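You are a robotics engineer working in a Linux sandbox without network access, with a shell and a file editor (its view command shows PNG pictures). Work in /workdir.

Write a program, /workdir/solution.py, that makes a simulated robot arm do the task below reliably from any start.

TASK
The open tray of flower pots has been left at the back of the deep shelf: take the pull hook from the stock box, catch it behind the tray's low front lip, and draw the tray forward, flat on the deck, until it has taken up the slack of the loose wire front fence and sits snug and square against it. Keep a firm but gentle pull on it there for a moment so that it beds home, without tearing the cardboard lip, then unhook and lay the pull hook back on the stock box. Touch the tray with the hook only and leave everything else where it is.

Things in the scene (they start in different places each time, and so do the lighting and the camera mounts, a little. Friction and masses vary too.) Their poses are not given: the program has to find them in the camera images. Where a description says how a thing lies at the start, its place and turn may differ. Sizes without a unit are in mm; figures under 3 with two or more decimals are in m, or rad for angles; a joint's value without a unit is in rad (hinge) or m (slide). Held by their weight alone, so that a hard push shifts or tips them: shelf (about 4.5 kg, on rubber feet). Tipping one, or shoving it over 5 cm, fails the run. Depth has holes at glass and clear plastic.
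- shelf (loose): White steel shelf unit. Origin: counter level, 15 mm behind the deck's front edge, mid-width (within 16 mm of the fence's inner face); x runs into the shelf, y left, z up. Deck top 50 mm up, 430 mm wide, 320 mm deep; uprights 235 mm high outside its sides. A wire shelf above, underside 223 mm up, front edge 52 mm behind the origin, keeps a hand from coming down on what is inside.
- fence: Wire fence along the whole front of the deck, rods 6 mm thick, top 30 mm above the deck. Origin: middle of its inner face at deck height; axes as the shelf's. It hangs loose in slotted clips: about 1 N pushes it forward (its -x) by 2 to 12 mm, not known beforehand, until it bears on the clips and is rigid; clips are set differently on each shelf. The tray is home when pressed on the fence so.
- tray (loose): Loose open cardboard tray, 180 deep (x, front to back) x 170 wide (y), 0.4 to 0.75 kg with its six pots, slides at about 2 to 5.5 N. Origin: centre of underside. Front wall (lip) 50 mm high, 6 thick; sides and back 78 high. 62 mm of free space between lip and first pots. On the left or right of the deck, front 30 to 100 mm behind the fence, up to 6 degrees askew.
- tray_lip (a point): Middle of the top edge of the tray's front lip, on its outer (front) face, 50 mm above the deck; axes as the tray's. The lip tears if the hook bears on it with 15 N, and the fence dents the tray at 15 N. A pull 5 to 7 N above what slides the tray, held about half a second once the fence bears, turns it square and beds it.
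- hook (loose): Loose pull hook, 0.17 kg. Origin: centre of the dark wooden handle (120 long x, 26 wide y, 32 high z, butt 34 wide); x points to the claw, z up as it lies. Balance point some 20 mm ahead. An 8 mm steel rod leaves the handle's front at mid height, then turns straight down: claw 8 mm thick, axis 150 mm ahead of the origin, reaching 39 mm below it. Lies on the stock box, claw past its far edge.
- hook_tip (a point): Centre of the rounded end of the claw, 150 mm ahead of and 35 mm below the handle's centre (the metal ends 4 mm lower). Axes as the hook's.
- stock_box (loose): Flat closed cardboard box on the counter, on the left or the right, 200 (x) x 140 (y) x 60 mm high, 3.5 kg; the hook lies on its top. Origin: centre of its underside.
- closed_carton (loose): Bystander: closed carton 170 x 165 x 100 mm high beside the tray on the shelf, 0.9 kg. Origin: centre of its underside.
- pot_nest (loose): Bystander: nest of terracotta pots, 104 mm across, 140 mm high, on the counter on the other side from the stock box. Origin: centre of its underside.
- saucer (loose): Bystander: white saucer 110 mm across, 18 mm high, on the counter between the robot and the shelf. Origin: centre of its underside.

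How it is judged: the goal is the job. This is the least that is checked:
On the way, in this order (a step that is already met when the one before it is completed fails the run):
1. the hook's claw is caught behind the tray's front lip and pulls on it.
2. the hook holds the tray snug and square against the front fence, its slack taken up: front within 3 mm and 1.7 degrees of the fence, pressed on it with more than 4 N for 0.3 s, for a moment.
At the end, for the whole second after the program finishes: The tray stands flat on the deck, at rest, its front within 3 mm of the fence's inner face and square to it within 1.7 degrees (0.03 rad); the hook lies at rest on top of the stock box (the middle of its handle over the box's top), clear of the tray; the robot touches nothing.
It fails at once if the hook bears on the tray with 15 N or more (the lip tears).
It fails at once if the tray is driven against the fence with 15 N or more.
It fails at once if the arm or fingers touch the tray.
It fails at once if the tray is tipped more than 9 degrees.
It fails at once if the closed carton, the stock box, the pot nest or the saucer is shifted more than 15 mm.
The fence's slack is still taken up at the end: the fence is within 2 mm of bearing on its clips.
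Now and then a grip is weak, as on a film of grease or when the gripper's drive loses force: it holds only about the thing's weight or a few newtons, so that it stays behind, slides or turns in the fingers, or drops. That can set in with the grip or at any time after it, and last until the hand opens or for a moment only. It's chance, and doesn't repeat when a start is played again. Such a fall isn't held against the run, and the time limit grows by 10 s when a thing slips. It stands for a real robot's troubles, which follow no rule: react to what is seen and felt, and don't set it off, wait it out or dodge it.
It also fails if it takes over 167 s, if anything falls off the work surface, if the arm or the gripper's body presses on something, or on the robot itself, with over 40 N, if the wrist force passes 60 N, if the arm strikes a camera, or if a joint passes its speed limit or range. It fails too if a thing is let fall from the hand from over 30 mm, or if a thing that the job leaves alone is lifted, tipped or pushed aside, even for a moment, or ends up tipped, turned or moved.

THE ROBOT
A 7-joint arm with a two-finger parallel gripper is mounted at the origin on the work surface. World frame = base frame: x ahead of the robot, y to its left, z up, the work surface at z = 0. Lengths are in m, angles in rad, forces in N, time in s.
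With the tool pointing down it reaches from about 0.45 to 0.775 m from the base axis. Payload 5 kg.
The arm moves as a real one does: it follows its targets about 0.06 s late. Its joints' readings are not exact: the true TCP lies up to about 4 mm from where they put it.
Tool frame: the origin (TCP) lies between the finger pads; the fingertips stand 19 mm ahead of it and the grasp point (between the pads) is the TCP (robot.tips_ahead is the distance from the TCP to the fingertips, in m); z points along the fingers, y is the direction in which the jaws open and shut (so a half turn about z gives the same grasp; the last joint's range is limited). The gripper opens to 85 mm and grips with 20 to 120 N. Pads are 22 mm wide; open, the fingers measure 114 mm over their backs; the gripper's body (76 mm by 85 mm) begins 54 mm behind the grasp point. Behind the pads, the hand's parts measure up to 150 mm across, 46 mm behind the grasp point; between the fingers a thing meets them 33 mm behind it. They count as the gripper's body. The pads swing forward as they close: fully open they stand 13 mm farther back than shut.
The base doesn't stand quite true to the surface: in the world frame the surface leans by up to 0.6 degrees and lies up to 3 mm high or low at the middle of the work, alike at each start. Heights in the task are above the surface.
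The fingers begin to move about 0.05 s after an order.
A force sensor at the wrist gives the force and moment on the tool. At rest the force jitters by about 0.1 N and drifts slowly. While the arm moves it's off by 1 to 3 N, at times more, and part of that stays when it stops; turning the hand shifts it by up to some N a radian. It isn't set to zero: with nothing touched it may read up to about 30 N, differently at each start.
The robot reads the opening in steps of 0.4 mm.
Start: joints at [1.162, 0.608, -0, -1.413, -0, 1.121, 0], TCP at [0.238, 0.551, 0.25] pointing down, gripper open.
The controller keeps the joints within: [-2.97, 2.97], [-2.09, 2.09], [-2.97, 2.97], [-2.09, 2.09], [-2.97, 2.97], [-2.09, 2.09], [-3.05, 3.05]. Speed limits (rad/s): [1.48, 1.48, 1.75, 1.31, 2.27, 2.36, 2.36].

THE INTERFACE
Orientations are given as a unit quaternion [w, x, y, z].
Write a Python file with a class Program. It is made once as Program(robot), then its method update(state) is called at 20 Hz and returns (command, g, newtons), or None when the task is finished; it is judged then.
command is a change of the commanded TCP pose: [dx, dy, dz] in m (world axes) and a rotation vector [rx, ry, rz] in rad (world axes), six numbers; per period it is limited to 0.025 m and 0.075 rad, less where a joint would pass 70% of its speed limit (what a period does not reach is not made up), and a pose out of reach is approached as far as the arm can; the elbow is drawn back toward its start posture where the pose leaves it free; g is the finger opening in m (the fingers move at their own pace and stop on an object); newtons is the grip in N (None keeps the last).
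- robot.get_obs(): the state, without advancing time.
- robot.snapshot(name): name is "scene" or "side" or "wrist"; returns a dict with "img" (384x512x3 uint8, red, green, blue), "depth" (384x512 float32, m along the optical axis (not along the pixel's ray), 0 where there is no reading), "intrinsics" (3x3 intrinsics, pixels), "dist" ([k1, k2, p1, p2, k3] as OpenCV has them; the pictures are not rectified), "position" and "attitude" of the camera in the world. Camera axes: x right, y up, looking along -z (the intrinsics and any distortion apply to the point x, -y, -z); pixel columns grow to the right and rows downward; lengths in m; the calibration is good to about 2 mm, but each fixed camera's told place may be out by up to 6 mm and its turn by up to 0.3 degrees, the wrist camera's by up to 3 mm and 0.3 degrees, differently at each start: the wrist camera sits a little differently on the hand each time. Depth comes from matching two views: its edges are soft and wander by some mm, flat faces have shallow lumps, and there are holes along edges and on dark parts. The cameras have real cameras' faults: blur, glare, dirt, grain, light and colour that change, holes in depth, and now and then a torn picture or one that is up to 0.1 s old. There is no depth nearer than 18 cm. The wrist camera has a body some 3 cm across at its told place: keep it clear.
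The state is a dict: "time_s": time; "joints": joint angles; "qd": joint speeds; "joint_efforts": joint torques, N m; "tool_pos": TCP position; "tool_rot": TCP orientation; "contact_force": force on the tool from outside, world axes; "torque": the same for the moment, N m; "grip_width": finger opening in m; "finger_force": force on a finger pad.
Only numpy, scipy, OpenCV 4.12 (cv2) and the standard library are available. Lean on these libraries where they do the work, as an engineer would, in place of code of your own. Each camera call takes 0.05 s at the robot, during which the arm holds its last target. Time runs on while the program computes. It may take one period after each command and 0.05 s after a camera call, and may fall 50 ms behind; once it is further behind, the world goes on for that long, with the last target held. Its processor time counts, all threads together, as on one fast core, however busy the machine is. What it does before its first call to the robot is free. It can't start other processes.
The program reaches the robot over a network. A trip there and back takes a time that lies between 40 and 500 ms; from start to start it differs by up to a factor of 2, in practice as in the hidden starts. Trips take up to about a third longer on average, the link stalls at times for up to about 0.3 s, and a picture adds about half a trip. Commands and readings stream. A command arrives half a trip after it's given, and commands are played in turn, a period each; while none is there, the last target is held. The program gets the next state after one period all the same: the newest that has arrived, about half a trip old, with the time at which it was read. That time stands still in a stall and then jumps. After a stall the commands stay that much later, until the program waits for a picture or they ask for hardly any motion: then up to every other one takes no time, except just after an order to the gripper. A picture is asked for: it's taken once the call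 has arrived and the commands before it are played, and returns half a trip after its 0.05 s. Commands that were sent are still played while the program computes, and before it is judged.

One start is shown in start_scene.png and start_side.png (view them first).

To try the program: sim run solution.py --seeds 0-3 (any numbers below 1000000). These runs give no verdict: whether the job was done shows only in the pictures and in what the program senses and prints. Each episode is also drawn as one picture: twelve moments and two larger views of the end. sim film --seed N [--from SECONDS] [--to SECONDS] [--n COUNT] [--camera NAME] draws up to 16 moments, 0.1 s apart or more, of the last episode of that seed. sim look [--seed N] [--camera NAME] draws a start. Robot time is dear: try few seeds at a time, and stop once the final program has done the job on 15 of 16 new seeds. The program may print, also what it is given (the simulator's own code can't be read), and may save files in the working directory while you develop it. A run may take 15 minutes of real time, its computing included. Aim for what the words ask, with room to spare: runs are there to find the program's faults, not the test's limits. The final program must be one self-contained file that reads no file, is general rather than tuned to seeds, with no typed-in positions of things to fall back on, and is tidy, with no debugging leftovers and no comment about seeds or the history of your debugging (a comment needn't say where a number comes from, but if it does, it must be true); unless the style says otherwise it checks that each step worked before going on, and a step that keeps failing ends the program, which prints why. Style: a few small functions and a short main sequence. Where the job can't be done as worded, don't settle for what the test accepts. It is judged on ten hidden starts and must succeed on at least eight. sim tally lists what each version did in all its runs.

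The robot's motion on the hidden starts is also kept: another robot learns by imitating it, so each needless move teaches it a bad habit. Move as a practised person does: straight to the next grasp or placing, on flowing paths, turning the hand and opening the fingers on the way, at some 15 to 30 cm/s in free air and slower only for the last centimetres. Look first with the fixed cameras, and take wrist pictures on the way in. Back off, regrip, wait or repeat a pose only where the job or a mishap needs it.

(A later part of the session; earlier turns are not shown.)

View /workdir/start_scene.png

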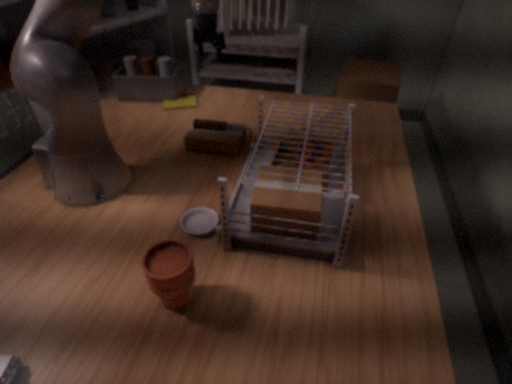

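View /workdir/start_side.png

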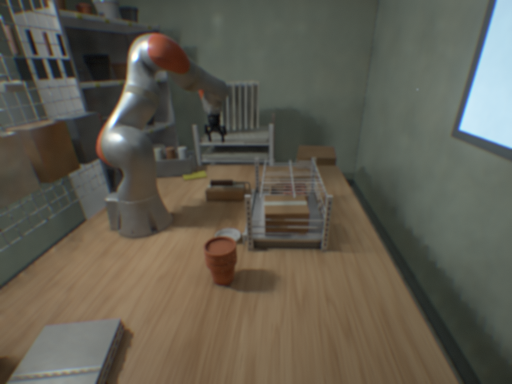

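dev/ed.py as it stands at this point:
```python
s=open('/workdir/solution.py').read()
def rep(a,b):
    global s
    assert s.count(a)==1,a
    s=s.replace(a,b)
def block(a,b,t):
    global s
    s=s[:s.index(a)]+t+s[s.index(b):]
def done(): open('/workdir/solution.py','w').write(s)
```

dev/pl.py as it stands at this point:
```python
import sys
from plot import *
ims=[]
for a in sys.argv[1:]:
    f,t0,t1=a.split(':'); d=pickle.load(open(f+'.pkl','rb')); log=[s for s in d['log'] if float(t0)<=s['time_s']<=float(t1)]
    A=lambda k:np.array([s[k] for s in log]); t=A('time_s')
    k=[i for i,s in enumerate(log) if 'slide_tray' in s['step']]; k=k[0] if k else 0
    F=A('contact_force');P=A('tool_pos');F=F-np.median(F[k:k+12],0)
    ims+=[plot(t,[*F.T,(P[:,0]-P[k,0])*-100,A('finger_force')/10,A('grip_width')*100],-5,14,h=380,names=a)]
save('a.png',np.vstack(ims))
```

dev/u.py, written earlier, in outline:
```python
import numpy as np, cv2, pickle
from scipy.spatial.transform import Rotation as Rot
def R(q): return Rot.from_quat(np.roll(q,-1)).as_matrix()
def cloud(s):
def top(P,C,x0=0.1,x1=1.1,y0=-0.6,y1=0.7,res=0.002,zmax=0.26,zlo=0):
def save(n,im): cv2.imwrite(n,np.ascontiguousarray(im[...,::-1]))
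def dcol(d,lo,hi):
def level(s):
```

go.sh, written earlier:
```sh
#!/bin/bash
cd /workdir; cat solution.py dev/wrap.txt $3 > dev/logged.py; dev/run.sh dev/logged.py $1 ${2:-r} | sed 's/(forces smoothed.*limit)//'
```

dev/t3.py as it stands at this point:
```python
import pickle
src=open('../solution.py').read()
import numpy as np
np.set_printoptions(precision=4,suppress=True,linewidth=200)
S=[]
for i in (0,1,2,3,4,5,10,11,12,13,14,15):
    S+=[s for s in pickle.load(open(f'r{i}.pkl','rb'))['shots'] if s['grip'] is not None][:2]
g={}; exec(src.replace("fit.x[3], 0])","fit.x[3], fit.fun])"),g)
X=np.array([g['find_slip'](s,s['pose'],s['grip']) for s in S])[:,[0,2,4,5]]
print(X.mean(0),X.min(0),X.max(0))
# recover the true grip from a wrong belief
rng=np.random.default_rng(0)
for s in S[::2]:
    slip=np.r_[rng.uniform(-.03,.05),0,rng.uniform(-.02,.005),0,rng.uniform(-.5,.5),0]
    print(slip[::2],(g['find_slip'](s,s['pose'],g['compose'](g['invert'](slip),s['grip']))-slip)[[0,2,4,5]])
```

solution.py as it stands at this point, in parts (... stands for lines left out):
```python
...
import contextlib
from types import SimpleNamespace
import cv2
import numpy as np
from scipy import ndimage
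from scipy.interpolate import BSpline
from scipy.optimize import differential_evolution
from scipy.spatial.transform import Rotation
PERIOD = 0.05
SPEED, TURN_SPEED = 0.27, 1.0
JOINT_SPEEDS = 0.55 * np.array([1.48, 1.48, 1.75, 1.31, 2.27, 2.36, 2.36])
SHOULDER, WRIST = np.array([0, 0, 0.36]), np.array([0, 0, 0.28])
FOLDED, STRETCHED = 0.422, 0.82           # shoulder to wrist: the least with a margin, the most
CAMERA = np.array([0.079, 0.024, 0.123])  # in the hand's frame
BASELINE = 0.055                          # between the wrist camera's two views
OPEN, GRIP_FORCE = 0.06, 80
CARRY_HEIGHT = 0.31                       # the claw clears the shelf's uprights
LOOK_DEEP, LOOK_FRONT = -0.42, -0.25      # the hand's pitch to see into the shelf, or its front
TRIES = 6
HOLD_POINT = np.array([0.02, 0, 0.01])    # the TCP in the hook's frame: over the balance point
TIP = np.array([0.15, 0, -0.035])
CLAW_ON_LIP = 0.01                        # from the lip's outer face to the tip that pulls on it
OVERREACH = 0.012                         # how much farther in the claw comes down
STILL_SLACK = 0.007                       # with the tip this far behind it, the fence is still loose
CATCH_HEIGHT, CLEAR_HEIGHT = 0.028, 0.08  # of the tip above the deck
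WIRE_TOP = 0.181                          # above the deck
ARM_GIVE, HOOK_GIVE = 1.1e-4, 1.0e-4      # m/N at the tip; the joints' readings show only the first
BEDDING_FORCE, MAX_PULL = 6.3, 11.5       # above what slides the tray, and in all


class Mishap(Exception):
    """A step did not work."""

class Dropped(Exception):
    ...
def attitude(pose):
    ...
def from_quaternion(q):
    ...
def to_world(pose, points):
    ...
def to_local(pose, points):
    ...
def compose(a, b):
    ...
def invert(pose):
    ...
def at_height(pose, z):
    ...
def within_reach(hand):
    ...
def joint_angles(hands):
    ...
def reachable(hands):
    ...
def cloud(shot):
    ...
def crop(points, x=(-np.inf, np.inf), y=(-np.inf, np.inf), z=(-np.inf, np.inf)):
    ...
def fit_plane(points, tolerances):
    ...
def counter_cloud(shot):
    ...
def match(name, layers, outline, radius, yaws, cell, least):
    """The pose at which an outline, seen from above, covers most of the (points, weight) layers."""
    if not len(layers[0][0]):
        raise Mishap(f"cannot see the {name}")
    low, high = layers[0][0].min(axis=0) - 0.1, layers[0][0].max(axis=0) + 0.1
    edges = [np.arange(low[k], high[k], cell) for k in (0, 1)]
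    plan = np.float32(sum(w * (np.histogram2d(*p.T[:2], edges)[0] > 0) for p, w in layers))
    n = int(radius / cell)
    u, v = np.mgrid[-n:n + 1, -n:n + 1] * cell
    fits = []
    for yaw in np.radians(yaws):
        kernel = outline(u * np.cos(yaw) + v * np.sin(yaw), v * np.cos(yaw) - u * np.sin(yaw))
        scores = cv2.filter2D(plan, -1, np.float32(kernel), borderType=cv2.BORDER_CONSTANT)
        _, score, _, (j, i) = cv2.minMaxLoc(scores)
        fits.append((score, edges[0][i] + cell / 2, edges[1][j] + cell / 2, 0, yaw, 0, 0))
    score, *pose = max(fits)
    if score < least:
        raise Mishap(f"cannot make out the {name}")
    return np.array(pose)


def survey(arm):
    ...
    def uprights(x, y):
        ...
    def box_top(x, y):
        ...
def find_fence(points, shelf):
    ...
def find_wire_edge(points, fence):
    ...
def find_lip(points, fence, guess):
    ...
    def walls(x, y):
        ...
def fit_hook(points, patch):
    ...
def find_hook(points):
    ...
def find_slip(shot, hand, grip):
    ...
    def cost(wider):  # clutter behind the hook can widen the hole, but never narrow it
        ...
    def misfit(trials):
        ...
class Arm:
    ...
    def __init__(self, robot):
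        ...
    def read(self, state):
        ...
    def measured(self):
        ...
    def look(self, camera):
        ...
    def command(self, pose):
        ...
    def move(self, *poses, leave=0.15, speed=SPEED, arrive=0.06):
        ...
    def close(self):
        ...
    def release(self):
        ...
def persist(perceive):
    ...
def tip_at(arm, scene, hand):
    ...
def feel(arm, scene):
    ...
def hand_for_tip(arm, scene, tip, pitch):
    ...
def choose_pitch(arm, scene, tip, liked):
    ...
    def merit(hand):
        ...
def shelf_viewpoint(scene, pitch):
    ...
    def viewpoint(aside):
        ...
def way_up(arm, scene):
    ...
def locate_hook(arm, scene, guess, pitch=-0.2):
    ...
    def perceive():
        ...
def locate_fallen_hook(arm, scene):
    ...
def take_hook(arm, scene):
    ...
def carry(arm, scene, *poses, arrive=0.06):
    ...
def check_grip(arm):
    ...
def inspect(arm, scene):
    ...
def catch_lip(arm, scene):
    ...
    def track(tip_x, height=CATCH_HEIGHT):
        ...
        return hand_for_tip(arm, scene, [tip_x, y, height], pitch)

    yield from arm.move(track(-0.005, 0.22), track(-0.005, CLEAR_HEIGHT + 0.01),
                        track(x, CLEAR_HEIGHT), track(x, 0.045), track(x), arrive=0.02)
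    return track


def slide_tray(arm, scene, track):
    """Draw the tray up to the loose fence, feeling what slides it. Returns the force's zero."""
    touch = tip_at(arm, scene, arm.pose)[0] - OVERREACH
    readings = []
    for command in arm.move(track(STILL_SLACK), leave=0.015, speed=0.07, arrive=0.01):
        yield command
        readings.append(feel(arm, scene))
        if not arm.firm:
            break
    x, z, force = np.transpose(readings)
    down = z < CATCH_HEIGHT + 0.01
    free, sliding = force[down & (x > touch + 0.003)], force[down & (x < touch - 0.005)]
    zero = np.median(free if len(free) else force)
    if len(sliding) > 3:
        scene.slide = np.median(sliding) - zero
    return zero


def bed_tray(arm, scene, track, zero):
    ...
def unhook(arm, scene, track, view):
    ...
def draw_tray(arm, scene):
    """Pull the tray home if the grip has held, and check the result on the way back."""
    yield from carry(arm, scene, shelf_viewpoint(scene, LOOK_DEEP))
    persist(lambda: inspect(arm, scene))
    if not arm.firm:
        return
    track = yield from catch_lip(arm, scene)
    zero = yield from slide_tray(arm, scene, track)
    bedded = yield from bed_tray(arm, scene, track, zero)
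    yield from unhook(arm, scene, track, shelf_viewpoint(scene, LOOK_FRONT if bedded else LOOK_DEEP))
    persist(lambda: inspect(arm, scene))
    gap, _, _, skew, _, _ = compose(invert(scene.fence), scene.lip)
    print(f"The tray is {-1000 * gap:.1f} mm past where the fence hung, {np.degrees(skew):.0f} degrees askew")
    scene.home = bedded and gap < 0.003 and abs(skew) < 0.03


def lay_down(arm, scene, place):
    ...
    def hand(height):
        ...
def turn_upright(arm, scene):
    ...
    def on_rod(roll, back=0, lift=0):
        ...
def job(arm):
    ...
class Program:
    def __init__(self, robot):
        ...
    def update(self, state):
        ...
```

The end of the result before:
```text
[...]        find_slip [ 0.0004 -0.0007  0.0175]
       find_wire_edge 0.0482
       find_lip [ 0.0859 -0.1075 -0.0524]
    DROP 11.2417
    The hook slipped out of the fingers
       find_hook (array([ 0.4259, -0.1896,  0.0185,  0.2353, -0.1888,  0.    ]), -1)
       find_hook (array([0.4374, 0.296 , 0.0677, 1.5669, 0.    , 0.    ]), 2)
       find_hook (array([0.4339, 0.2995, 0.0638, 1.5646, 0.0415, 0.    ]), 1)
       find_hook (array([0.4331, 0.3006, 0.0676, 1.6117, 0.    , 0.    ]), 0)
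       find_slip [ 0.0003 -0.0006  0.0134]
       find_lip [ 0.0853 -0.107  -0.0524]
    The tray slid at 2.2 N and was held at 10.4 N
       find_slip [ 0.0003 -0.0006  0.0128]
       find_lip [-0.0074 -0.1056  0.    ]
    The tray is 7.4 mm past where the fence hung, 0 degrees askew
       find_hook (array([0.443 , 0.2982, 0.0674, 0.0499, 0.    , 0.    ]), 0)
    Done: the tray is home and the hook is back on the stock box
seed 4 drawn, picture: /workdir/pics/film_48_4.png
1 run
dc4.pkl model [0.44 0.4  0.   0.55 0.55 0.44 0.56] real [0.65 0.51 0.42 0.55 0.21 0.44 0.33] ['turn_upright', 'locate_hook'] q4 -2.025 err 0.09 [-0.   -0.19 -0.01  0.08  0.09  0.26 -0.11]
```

```bash
cd /workdir/dev; python3 - <<'E'
from ed import *
rep("1.1e-4, 1.0e-4","1.1e-4, 0.8e-4"); rep("6.3, 11.5","6.2, 11.2")
done()
E
cat > t5.py <<'E'
# offline sweep of the planned paths against the wire shelf and uprights
import sys; sys.path.insert(0,'..')
from solution import *
rng=np.random.default_rng(1); out=[]
def boxd(P,lo,hi): return np.linalg.norm(np.maximum(np.maximum(np.array(lo)-P,P-np.array(hi)),0),axis=-1)
body=np.array([[x,y,z] for x,w,zs in((.038,.043,np.arange(.054,.16,.01)),(.02,.068,np.arange(.03,.07,.01)),(.012,.03,(-.019,0,.015))) for y in np.linspace(-w,w,7) for z in zs])
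hk=np.array([[x,0,0] for x in np.arange(.08,.151,.01)]+[[.15,0,z] for z in(-.012,-.024,-.035)]+[[x,0,z] for x in np.arange(-.06,.061,.02) for z in(-.012,.012)])
for n in range(150):
    side=rng.choice([-1,1]); sh=np.r_[rng.uniform(.47,.61),rng.uniform(-.12,.12),0,rng.uniform(-.1,.1),0,0]
    while 1:
        rest=np.r_[rng.uniform(.31,.48),side*rng.uniform(.25,.47),.07,rng.uniform(-.2,.2),0,0]
        t=to_local(sh,to_world(rest,TIP))
        if np.hypot(*rest[:2])>.425 and (t[0]<-.04 or abs(t[1])>.28): break
    f=rng.uniform(0,.016); fe=compose(sh,[f,0,.045,0,0,0]); lx=rng.choice([.03,.1,rng.uniform(.03,.1)]); ly=rng.choice([-1,1])*rng.uniform(.09,.12)
    sc=SimpleNamespace(shelf=sh,fence=fe,side=side,lip=compose(fe,[lx,ly,0,0,0,0]),wire_edge=.052-f,hook=rest,rest=rest,ready=True,points=np.zeros((1,3)))
    a=Arm.__new__(Arm); a.state=dict(grip_width=.025,finger_force=79); a.opening=0;a.grip=None;a.pose=within_reach(compose(rest,[.035,0,.14,0,-.2,0])); P=[]
    def run(g):
        try:
            while 1: next(g); P.append(a.pose)
        except StopIteration as e: return e.value
    try:
        run(take_hook(a,sc)); P.clear(); run(carry(a,sc,shelf_viewpoint(sc,LOOK_DEEP))); tr=run(catch_lip(a,sc)); k=len(P); p0=a.pose[4]; run(a.move(tr(0))); p1=a.pose[4]
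        run(unhook(a,sc,tr,shelf_viewpoint(sc,LOOK_FRONT))); h=compose(rest,invert(a.grip)); run(a.move(at_height(h,.31),at_height(h,.22),h))
    except Mishap as e: print('MISHAP',e,sh,rest,ly); continue
    def room(pts):
        Q=np.vstack([to_local(at_height(sh,-.005),to_world(p,pts)) for p in P]); Q[:,1]=abs(Q[:,1])
        return boxd(Q,[.052,0,.223],[.3,.22,.231]).min(),boxd(Q,[0,.215,0],[.022,.23,.235]).min()
    out.append([*np.array(room([CAMERA]))-.015,*room(body),*np.array(room(to_world(a.grip,hk)))-.004,lx+f,a.grip[4],p0,p1,sh[0]])
o=np.array(out); np.set_printoptions(precision=3,suppress=True,linewidth=200)
print('cam-wire cam-post body-wire body-post hook-wire hook-post | lip a p0 p1 shelfx')
for c in range(6): print(c); print(o[np.argsort(o[:,c])[:3]])
print(o.max(0))
E
OMP_NUM_THREADS=1 python3 t5.py; ./go.sh 100-105; python3 pl.py r100:11:26 r101:11:26 r102:11:26 r103:11:26
```

View /workdir/dev/a.png

```text
cam-wire cam-post body-wire body-post hook-wire hook-post | lip a p0 p1 shelfx
0
[[ 0.014  0.121  0.009  0.048  0.028  0.049  0.112  0.13  -0.05   0.02   0.534]
 [ 0.016  0.086  0.01   0.053  0.031  0.048  0.11   0.14  -0.04   0.02   0.537]
 [ 0.016  0.081  0.01   0.048  0.029  0.033  0.112  0.15  -0.06  -0.     0.55 ]]
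1
[[ 0.02   0.011  0.013  0.006  0.025  0.038  0.111  0.2   -0.1    0.03   0.518]
 [ 0.038  0.031  0.075  0.052  0.028  0.042  0.042  0.2   -0.05  -0.05   0.514]
 [ 0.029  0.037  0.061  0.054  0.026  0.041  0.056  0.2   -0.05  -0.05   0.548]]
2
[[ 0.014  0.121  0.009  0.048  0.028  0.049  0.112  0.13  -0.05   0.02   0.534]
 [ 0.016  0.081  0.01   0.048  0.029  0.033  0.112  0.15  -0.06  -0.     0.55 ]
 [ 0.016  0.086  0.01   0.053  0.031  0.048  0.11   0.14  -0.04   0.02   0.537]]
3
[[ 0.02   0.087  0.012  0.005  0.025  0.041  0.112  0.2   -0.1    0.09   0.508]
 [ 0.02   0.011  0.013  0.006  0.025  0.038  0.111  0.2   -0.1    0.03   0.518]
 [ 0.04   0.048  0.075  0.022  0.031  0.042  0.04   0.2   -0.05  -0.05   0.505]]
4
[[ 0.028  0.076  0.018  0.038  0.019  0.038  0.073  0.2    0.13   0.15   0.486]
 [ 0.029  0.091  0.031  0.054  0.02   0.042  0.055  0.2    0.16   0.16   0.475]
 [ 0.019  0.067  0.011  0.029  0.021  0.04   0.115  0.2   -0.12   0.09   0.5  ]]
5
[[ 0.028  0.053  0.059  0.061  0.031  0.018  0.054  0.2   -0.02  -0.02   0.544]
 [ 0.021  0.103  0.014  0.046  0.034  0.021  0.107  0.2   -0.08  -0.05   0.609]
 [ 0.034  0.091  0.068  0.046  0.029  0.022  0.039  0.2    0.02   0.02   0.51 ]]
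[0.046 0.138 0.086 0.07  0.041 0.055 0.116 0.2   0.24  0.19  0.609]
seed 100: ran (33.57 s, 0.52 s of it while the program computed)
  peaks : {'wrist_N': 10.55, 'joint_speed': 0.51}
  printed:
       find_hook (array([ 0.4462, -0.4092,  0.0682,  0.1897,  0.    ,  0.    ]), 0)
       find_slip [ 0.0003 -0.0006  0.0082]
       find_wire_edge 0.0472
       find_lip [0.0539 0.089  0.0698]
    The tray slid at 1.6 N and was held at 8.6 N
       find_slip [ 0.0002 -0.0007  0.0074]
       find_lip [-0.008  0.088  0.   ]
    The tray is 8.0 mm past where the fence hung, 0 degrees askew
       find_hook (array([ 0.4457, -0.4081,  0.0686,  0.1926,  0.    ,  0.    ]), 0)
    Done: the tray is home and the hook is back on the stock box
seed 101: ran (31.67 s, 0.45 s of it while the program computed)
  peaks : {'wrist_N': 14.07, 'joint_speed': 0.54}
  printed:
       find_hook (array([0.3878, 0.3433, 0.0702, 0.063 , 0.    , 0.    ]), 0)
       find_slip [-0.0003 -0.003  -0.0116]
       find_wire_edge 0.0454
       find_lip [ 0.062  -0.0942 -0.0349]
    The tray slid at 2.0 N and was held at 7.9 N
       find_slip [-0.0005 -0.0035 -0.0163]
    The hook has moved in the fingers
       find_lip [-0.0045 -0.0961  0.    ]
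    The tray is 4.5 mm past where the fence hung, 0 degrees askew
       find_hook (array([0.386 , 0.3443, 0.0704, 0.1542, 0.    , 0.    ]), 0)
    Done: the tray is home and the hook is back on the stock box
seed 102: ran (33.46 s, 0.5 s of it while the program computed)
  peaks : {'wrist_N': 20.12, 'joint_speed': 0.53}
  printed:
       find_hook (array([ 0.3484, -0.2658,  0.0671,  0.1323,  0.    ,  0.    ]), 0)
       find_slip [-0.0013 -0.0032 -0.0208]
       find_wire_edge 0.0447
       find_lip [ 0.0747 -0.1051  0.    ]
    The tray slid at 2.9 N and was held at 10.0 N
       find_slip [-0.0017 -0.003  -0.0154]
       find_lip [-0.0063 -0.1039  0.    ]
    The tray is 6.3 mm past where the fence hung, 0 degrees askew
       find_hook (array([ 0.3486, -0.2649,  0.0672,  0.1293,  0.    ,  0.    ]), 0)
    Done: the tray is home and the hook is back on the stock box
seed 103: ran (37.63 s, 0.47 s of it while the program computed)
  peaks : {'wrist_N': 14.44, 'joint_speed': 0.57}
  printed:
       find_hook (array([ 0.326 , -0.4102,  0.0673, -0.1336,  0.    ,  0.    ]), 0)
       find_slip [ 0.0002 -0.001   0.0039]
       find_wire_edge 0.0487
       find_lip [0.0846 0.097  0.0349]
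    The tray slid at 1.6 N and was held at 7.7 N
       find_slip [ 0.0002 -0.0009  0.0083]
       find_lip [-0.0069  0.0989  0.    ]
    The tray is 6.9 mm past where the fence hung, 0 degrees askew
       find_hook (array([ 0.3256, -0.4108,  0.0676, -0.1334,  0.    ,  0.    ]), 0)
    Done: the tray is home and the hook is back on the stock box
seed 104: ran (32.84 s, 0.52 s of it while the program computed)
  peaks : {'wrist_N': 13.07, 'joint_speed': 0.51}
  printed:
       find_hook (array([0.4187, 0.3571, 0.0702, 0.1298, 0.    , 0.    ]), 0)
       find_slip [ 0.0002 -0.001   0.0124]
       find_wire_edge 0.0397
       find_lip [0.0273 0.0982 0.    ]
    The tray slid at 3.0 N and was held at 8.6 N
       find_slip [ 0.0003 -0.0005  0.0277]
       find_lip [-0.0087  0.1003  0.    ]
    The tray is 8.7 mm past where the fence hung, 0 degrees askew
       find_hook (array([0.4184, 0.3582, 0.0705, 0.1123, 0.    , 0.    ]), 0)
    Done: the tray is home and the hook is back on the stock box
seed 105: ran (29.18 s, 0.47 s of it while the program computed)
  peaks : {'wrist_N': 14.38, 'joint_speed': 0.54}
  printed:
       find_hook (array([ 0.359 , -0.3911,  0.0684, -0.0485,  0.    ,  0.    ]), 0)
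       find_slip [ 0.0009 -0.001   0.0082]
       find_wire_edge 0.0456
       find_lip [ 0.0332 -0.1024  0.    ]
    The tray slid at 2.9 N and was held at 9.6 N
       find_slip [ 0.0009 -0.0012  0.0061]
       find_lip [-0.0048 -0.1032 -0.0175]
    The tray is 4.8 mm past where the fence hung, -1 degrees askew
       find_hook (array([ 0.3591, -0.3927,  0.0687, -0.0538,  0.    ,  0.    ]), 0)
    Done: the tray is home and the hook is back on the stock box
seed 100 drawn, picture: /workdir/pics/film_54_100.png
seed 101 drawn, picture: /workdir/pics/film_54_101.png
seed 102 drawn, picture: /workdir/pics/film_54_102.png
seed 103 drawn, picture: /workdir/pics/film_54_103.png
seed 104 drawn, picture: /workdir/pics/film_54_104.png
seed 105 drawn, picture: /workdir/pics/film_54_105.png
6 run
```

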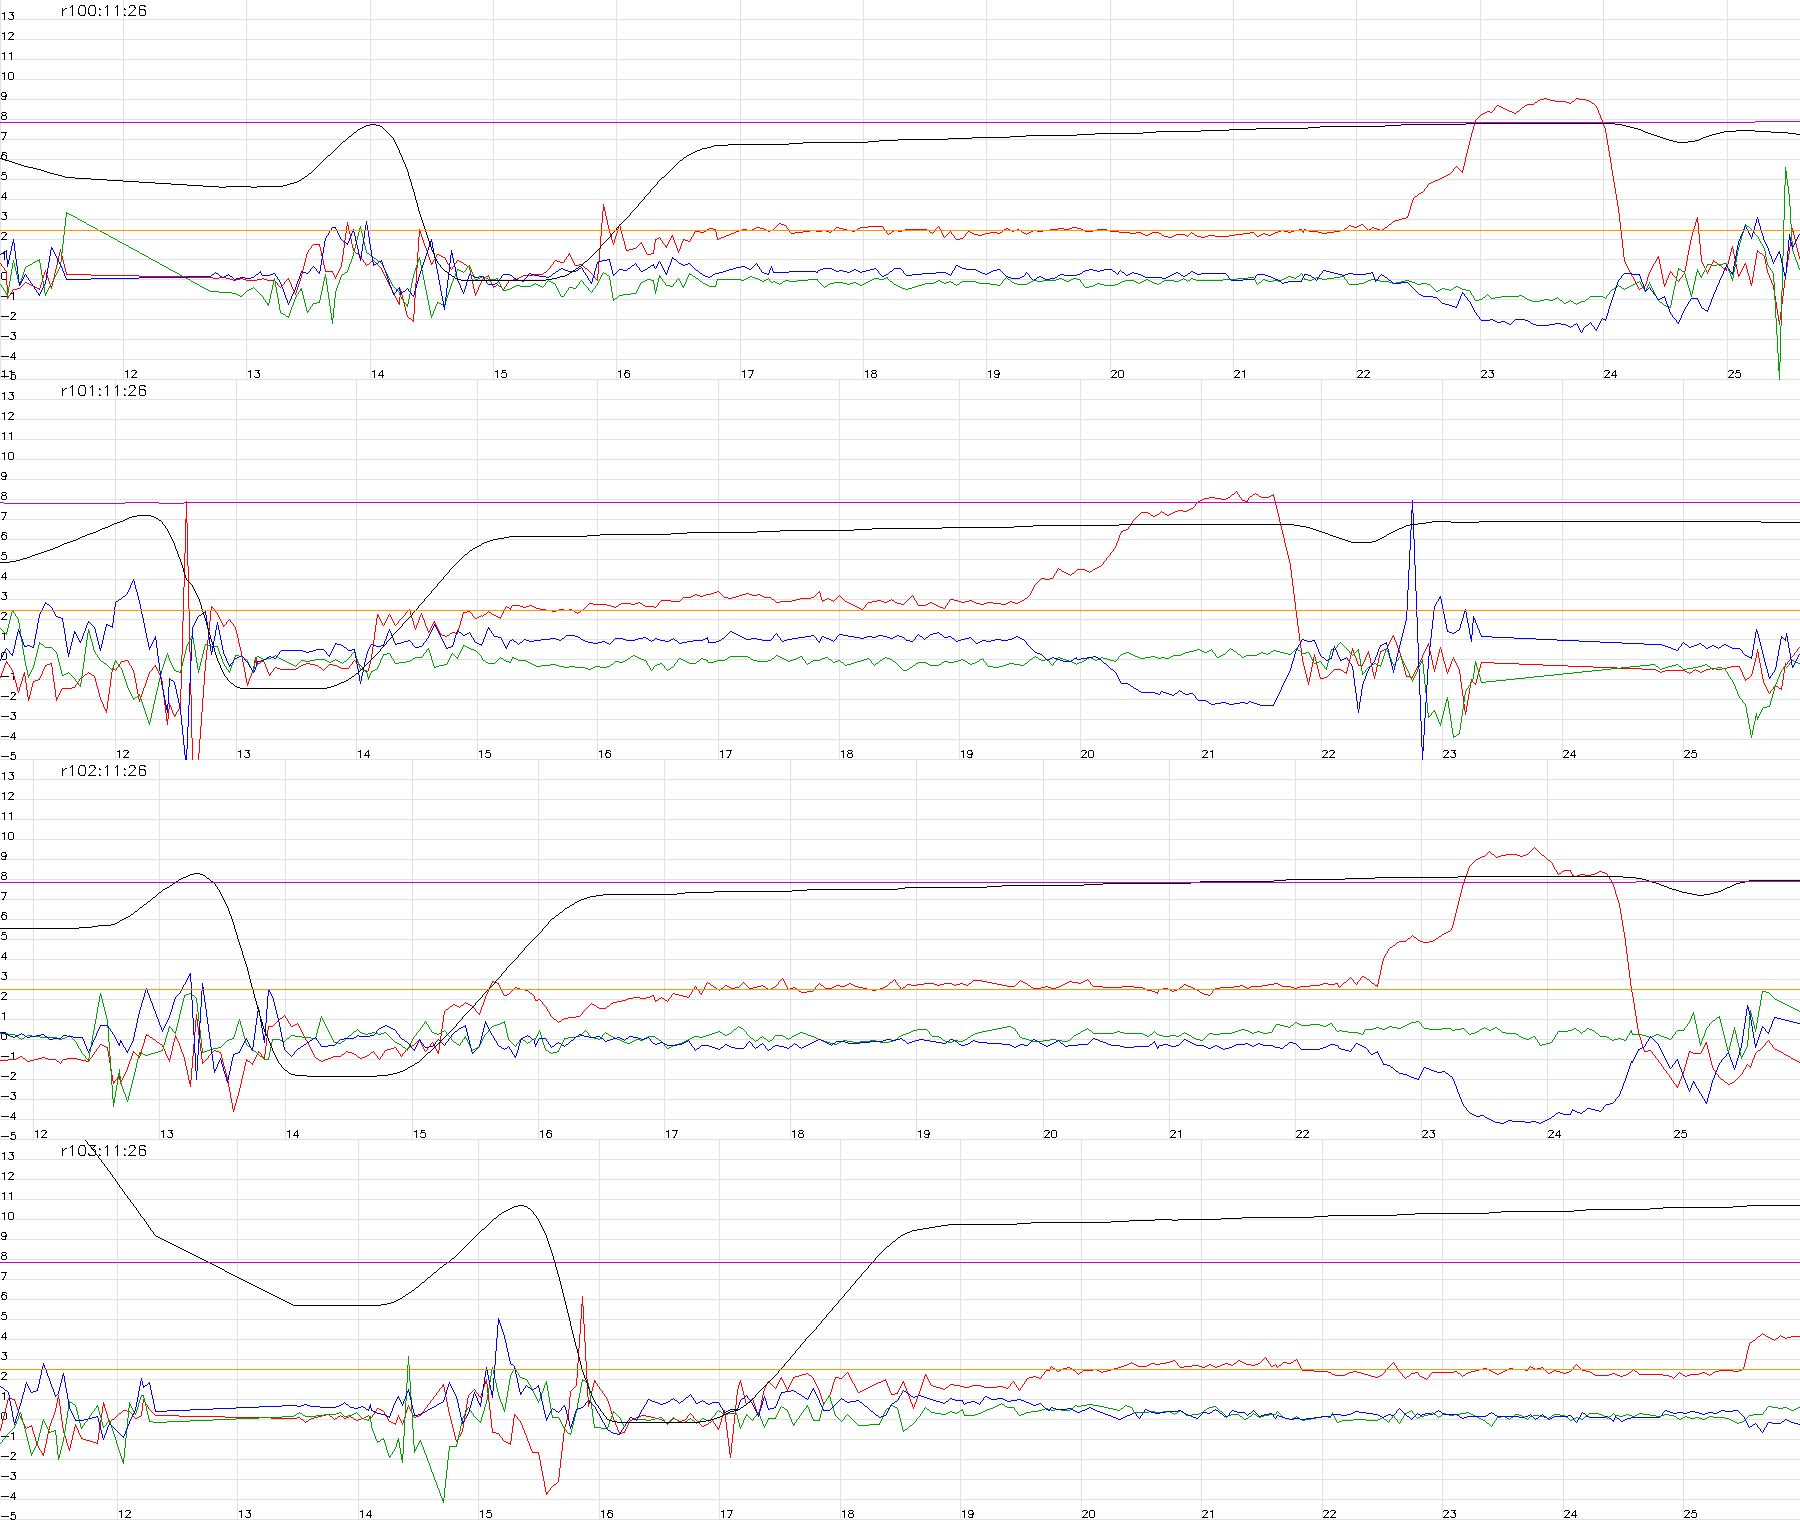

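```bash
cd /workdir/dev; cat > t6.py <<'E'
import sys,pickle,glob
src=open('../solution.py').read().replace("    if score < least:","    SC.setdefault(name,[]).append(round(score))\n    if score < least:"); SC={}
exec(src); import u
np.set_printoptions(precision=3,suppress=True,linewidth=200); ims=[]
for f in [2,4,9,10,11,12,13,14,15,100,101,102,103,104,105]:
    d=pickle.load(open(f'r{f}.pkl','rb')); it=iter(d['shots']); sc=survey(SimpleNamespace(look=lambda n:next(it)))
    S=[s for s in d['shots'] if s['grip'] is not None]; P=cloud(S[0]); sc.fence=find_fence(P,sc.shelf); lip=compose(invert(sc.fence),find_lip(P,sc.fence,sc.lip)); find_lip(cloud(S[-1]),sc.fence,sc.lip)
    if f in (4,103,102,13):
        ims.append(np.vstack([S[0]['img'],cv2.resize(u.top(L:=to_local(sc.fence,P),np.uint8(L*0),x0=-.03,x1=.195,y0=lip[1]-.15,y1=lip[1]+.15,res=.001,zmax=.11,zlo=-.01)[1],(512,384),interpolation=0)]))
    if f in (2,9,101,103):
        L=[s for s in d['log'] if {'catch_lip','slide_tray','pull_home'}&set(s['step'])][:95]; F=np.array([s['contact_force'][0] for s in L]); k=np.argmax(F); a=SimpleNamespace(grip=S[-1]['grip'])
        print(f,'lip',lip[0])
        for s in L[k-2:k+3]: print('   ',round(s['time_s'],2),tip_at(a,sc,Arm.measured(SimpleNamespace(state=s))),round(np.linalg.norm(s['qd']),2),s['contact_force']-L[0]['contact_force'])
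print(SC); u.save('a.png',np.hstack(ims))
E
python3 t6.py
```

View /workdir/dev/a.png

```text
2 lip 0.05984891374929113
    11.49 [ 0.014 -0.105  0.104] 0.91 [-0.901 -0.533 -2.427]
    11.54 [ 0.024 -0.105  0.095] 0.91 [ 0.264 -1.102 -1.184]
    11.57 [ 0.03  -0.105  0.091] 0.71 [ 9.662 -1.486 -6.238]
    11.62 [ 0.039 -0.105  0.087] 0.8 [-0.37  -0.254 -0.264]
    11.68 [ 0.05  -0.105  0.082] 0.87 [ 0.091 -0.505 -0.9  ]
9 lip 0.06722599440117771
    26.38 [0.021 0.093 0.099] 0.86 [-0.22  -0.532 -4.224]
    26.43 [0.031 0.093 0.092] 0.9 [-0.423 -0.831 -4.05 ]
    26.48 [0.042 0.093 0.087] 0.55 [10.55   1.101 -4.94 ]
    26.52 [0.046 0.093 0.085] 0.43 [-5.835 -0.881  3.267]
    26.57 [0.053 0.093 0.082] 0.78 [-1.418  0.121  0.247]
101 lip 0.061952279618637474
    12.49 [ 0.011 -0.094  0.108] 0.92 [-3.04  -0.574 -2.977]
    12.54 [ 0.02  -0.094  0.099] 0.91 [-2.521 -0.649 -4.333]
    12.59 [ 0.029 -0.094  0.092] 0.56 [ 7.718  0.582 -7.661]
    12.64 [ 0.032 -0.094  0.09 ] 0.17 [-5.748  1.257 -0.253]
    12.69 [ 0.038 -0.094  0.087] 0.74 [-5.495 -0.651  0.377]
103 lip 0.0846177563792142
    15.76 [0.057 0.097 0.085] 0.9 [ 1.188 -0.603 -0.862]
    15.81 [0.069 0.097 0.081] 0.88 [1.467 0.582 0.073]
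    15.86 [0.08  0.097 0.077] 0.74 [5.97  2.199 0.167]
    15.91 [0.089 0.097 0.073] 0.65 [0.446 1.961 0.528]
    15.96 [0.096 0.097 0.067] 0.57 [ 1.742 -0.246  0.212]
{'shelf': [49, 49, 44, 47, 47, 44, 44, 47, 44, 46, 47, 42, 46, 51, 49], 'stock box': [542, 591, 697, 570, 526, 641, 607, 1000, 539, 1063, 431, 930, 1034, 429, 1048], 'fence': [233, 275, 202, 262, 196, 277, 281, 295, 212, 311, 257, 248, 270, 187, 243], 'tray': [388, 456, 292, 510, 283, 485, 384, 478, 328, 491, 435, 492, 293, 490, 429, 534, 332, 430, 484, 633, 434, 450, 472, 575, 381, 613, 330, 421, 505, 582]}
```

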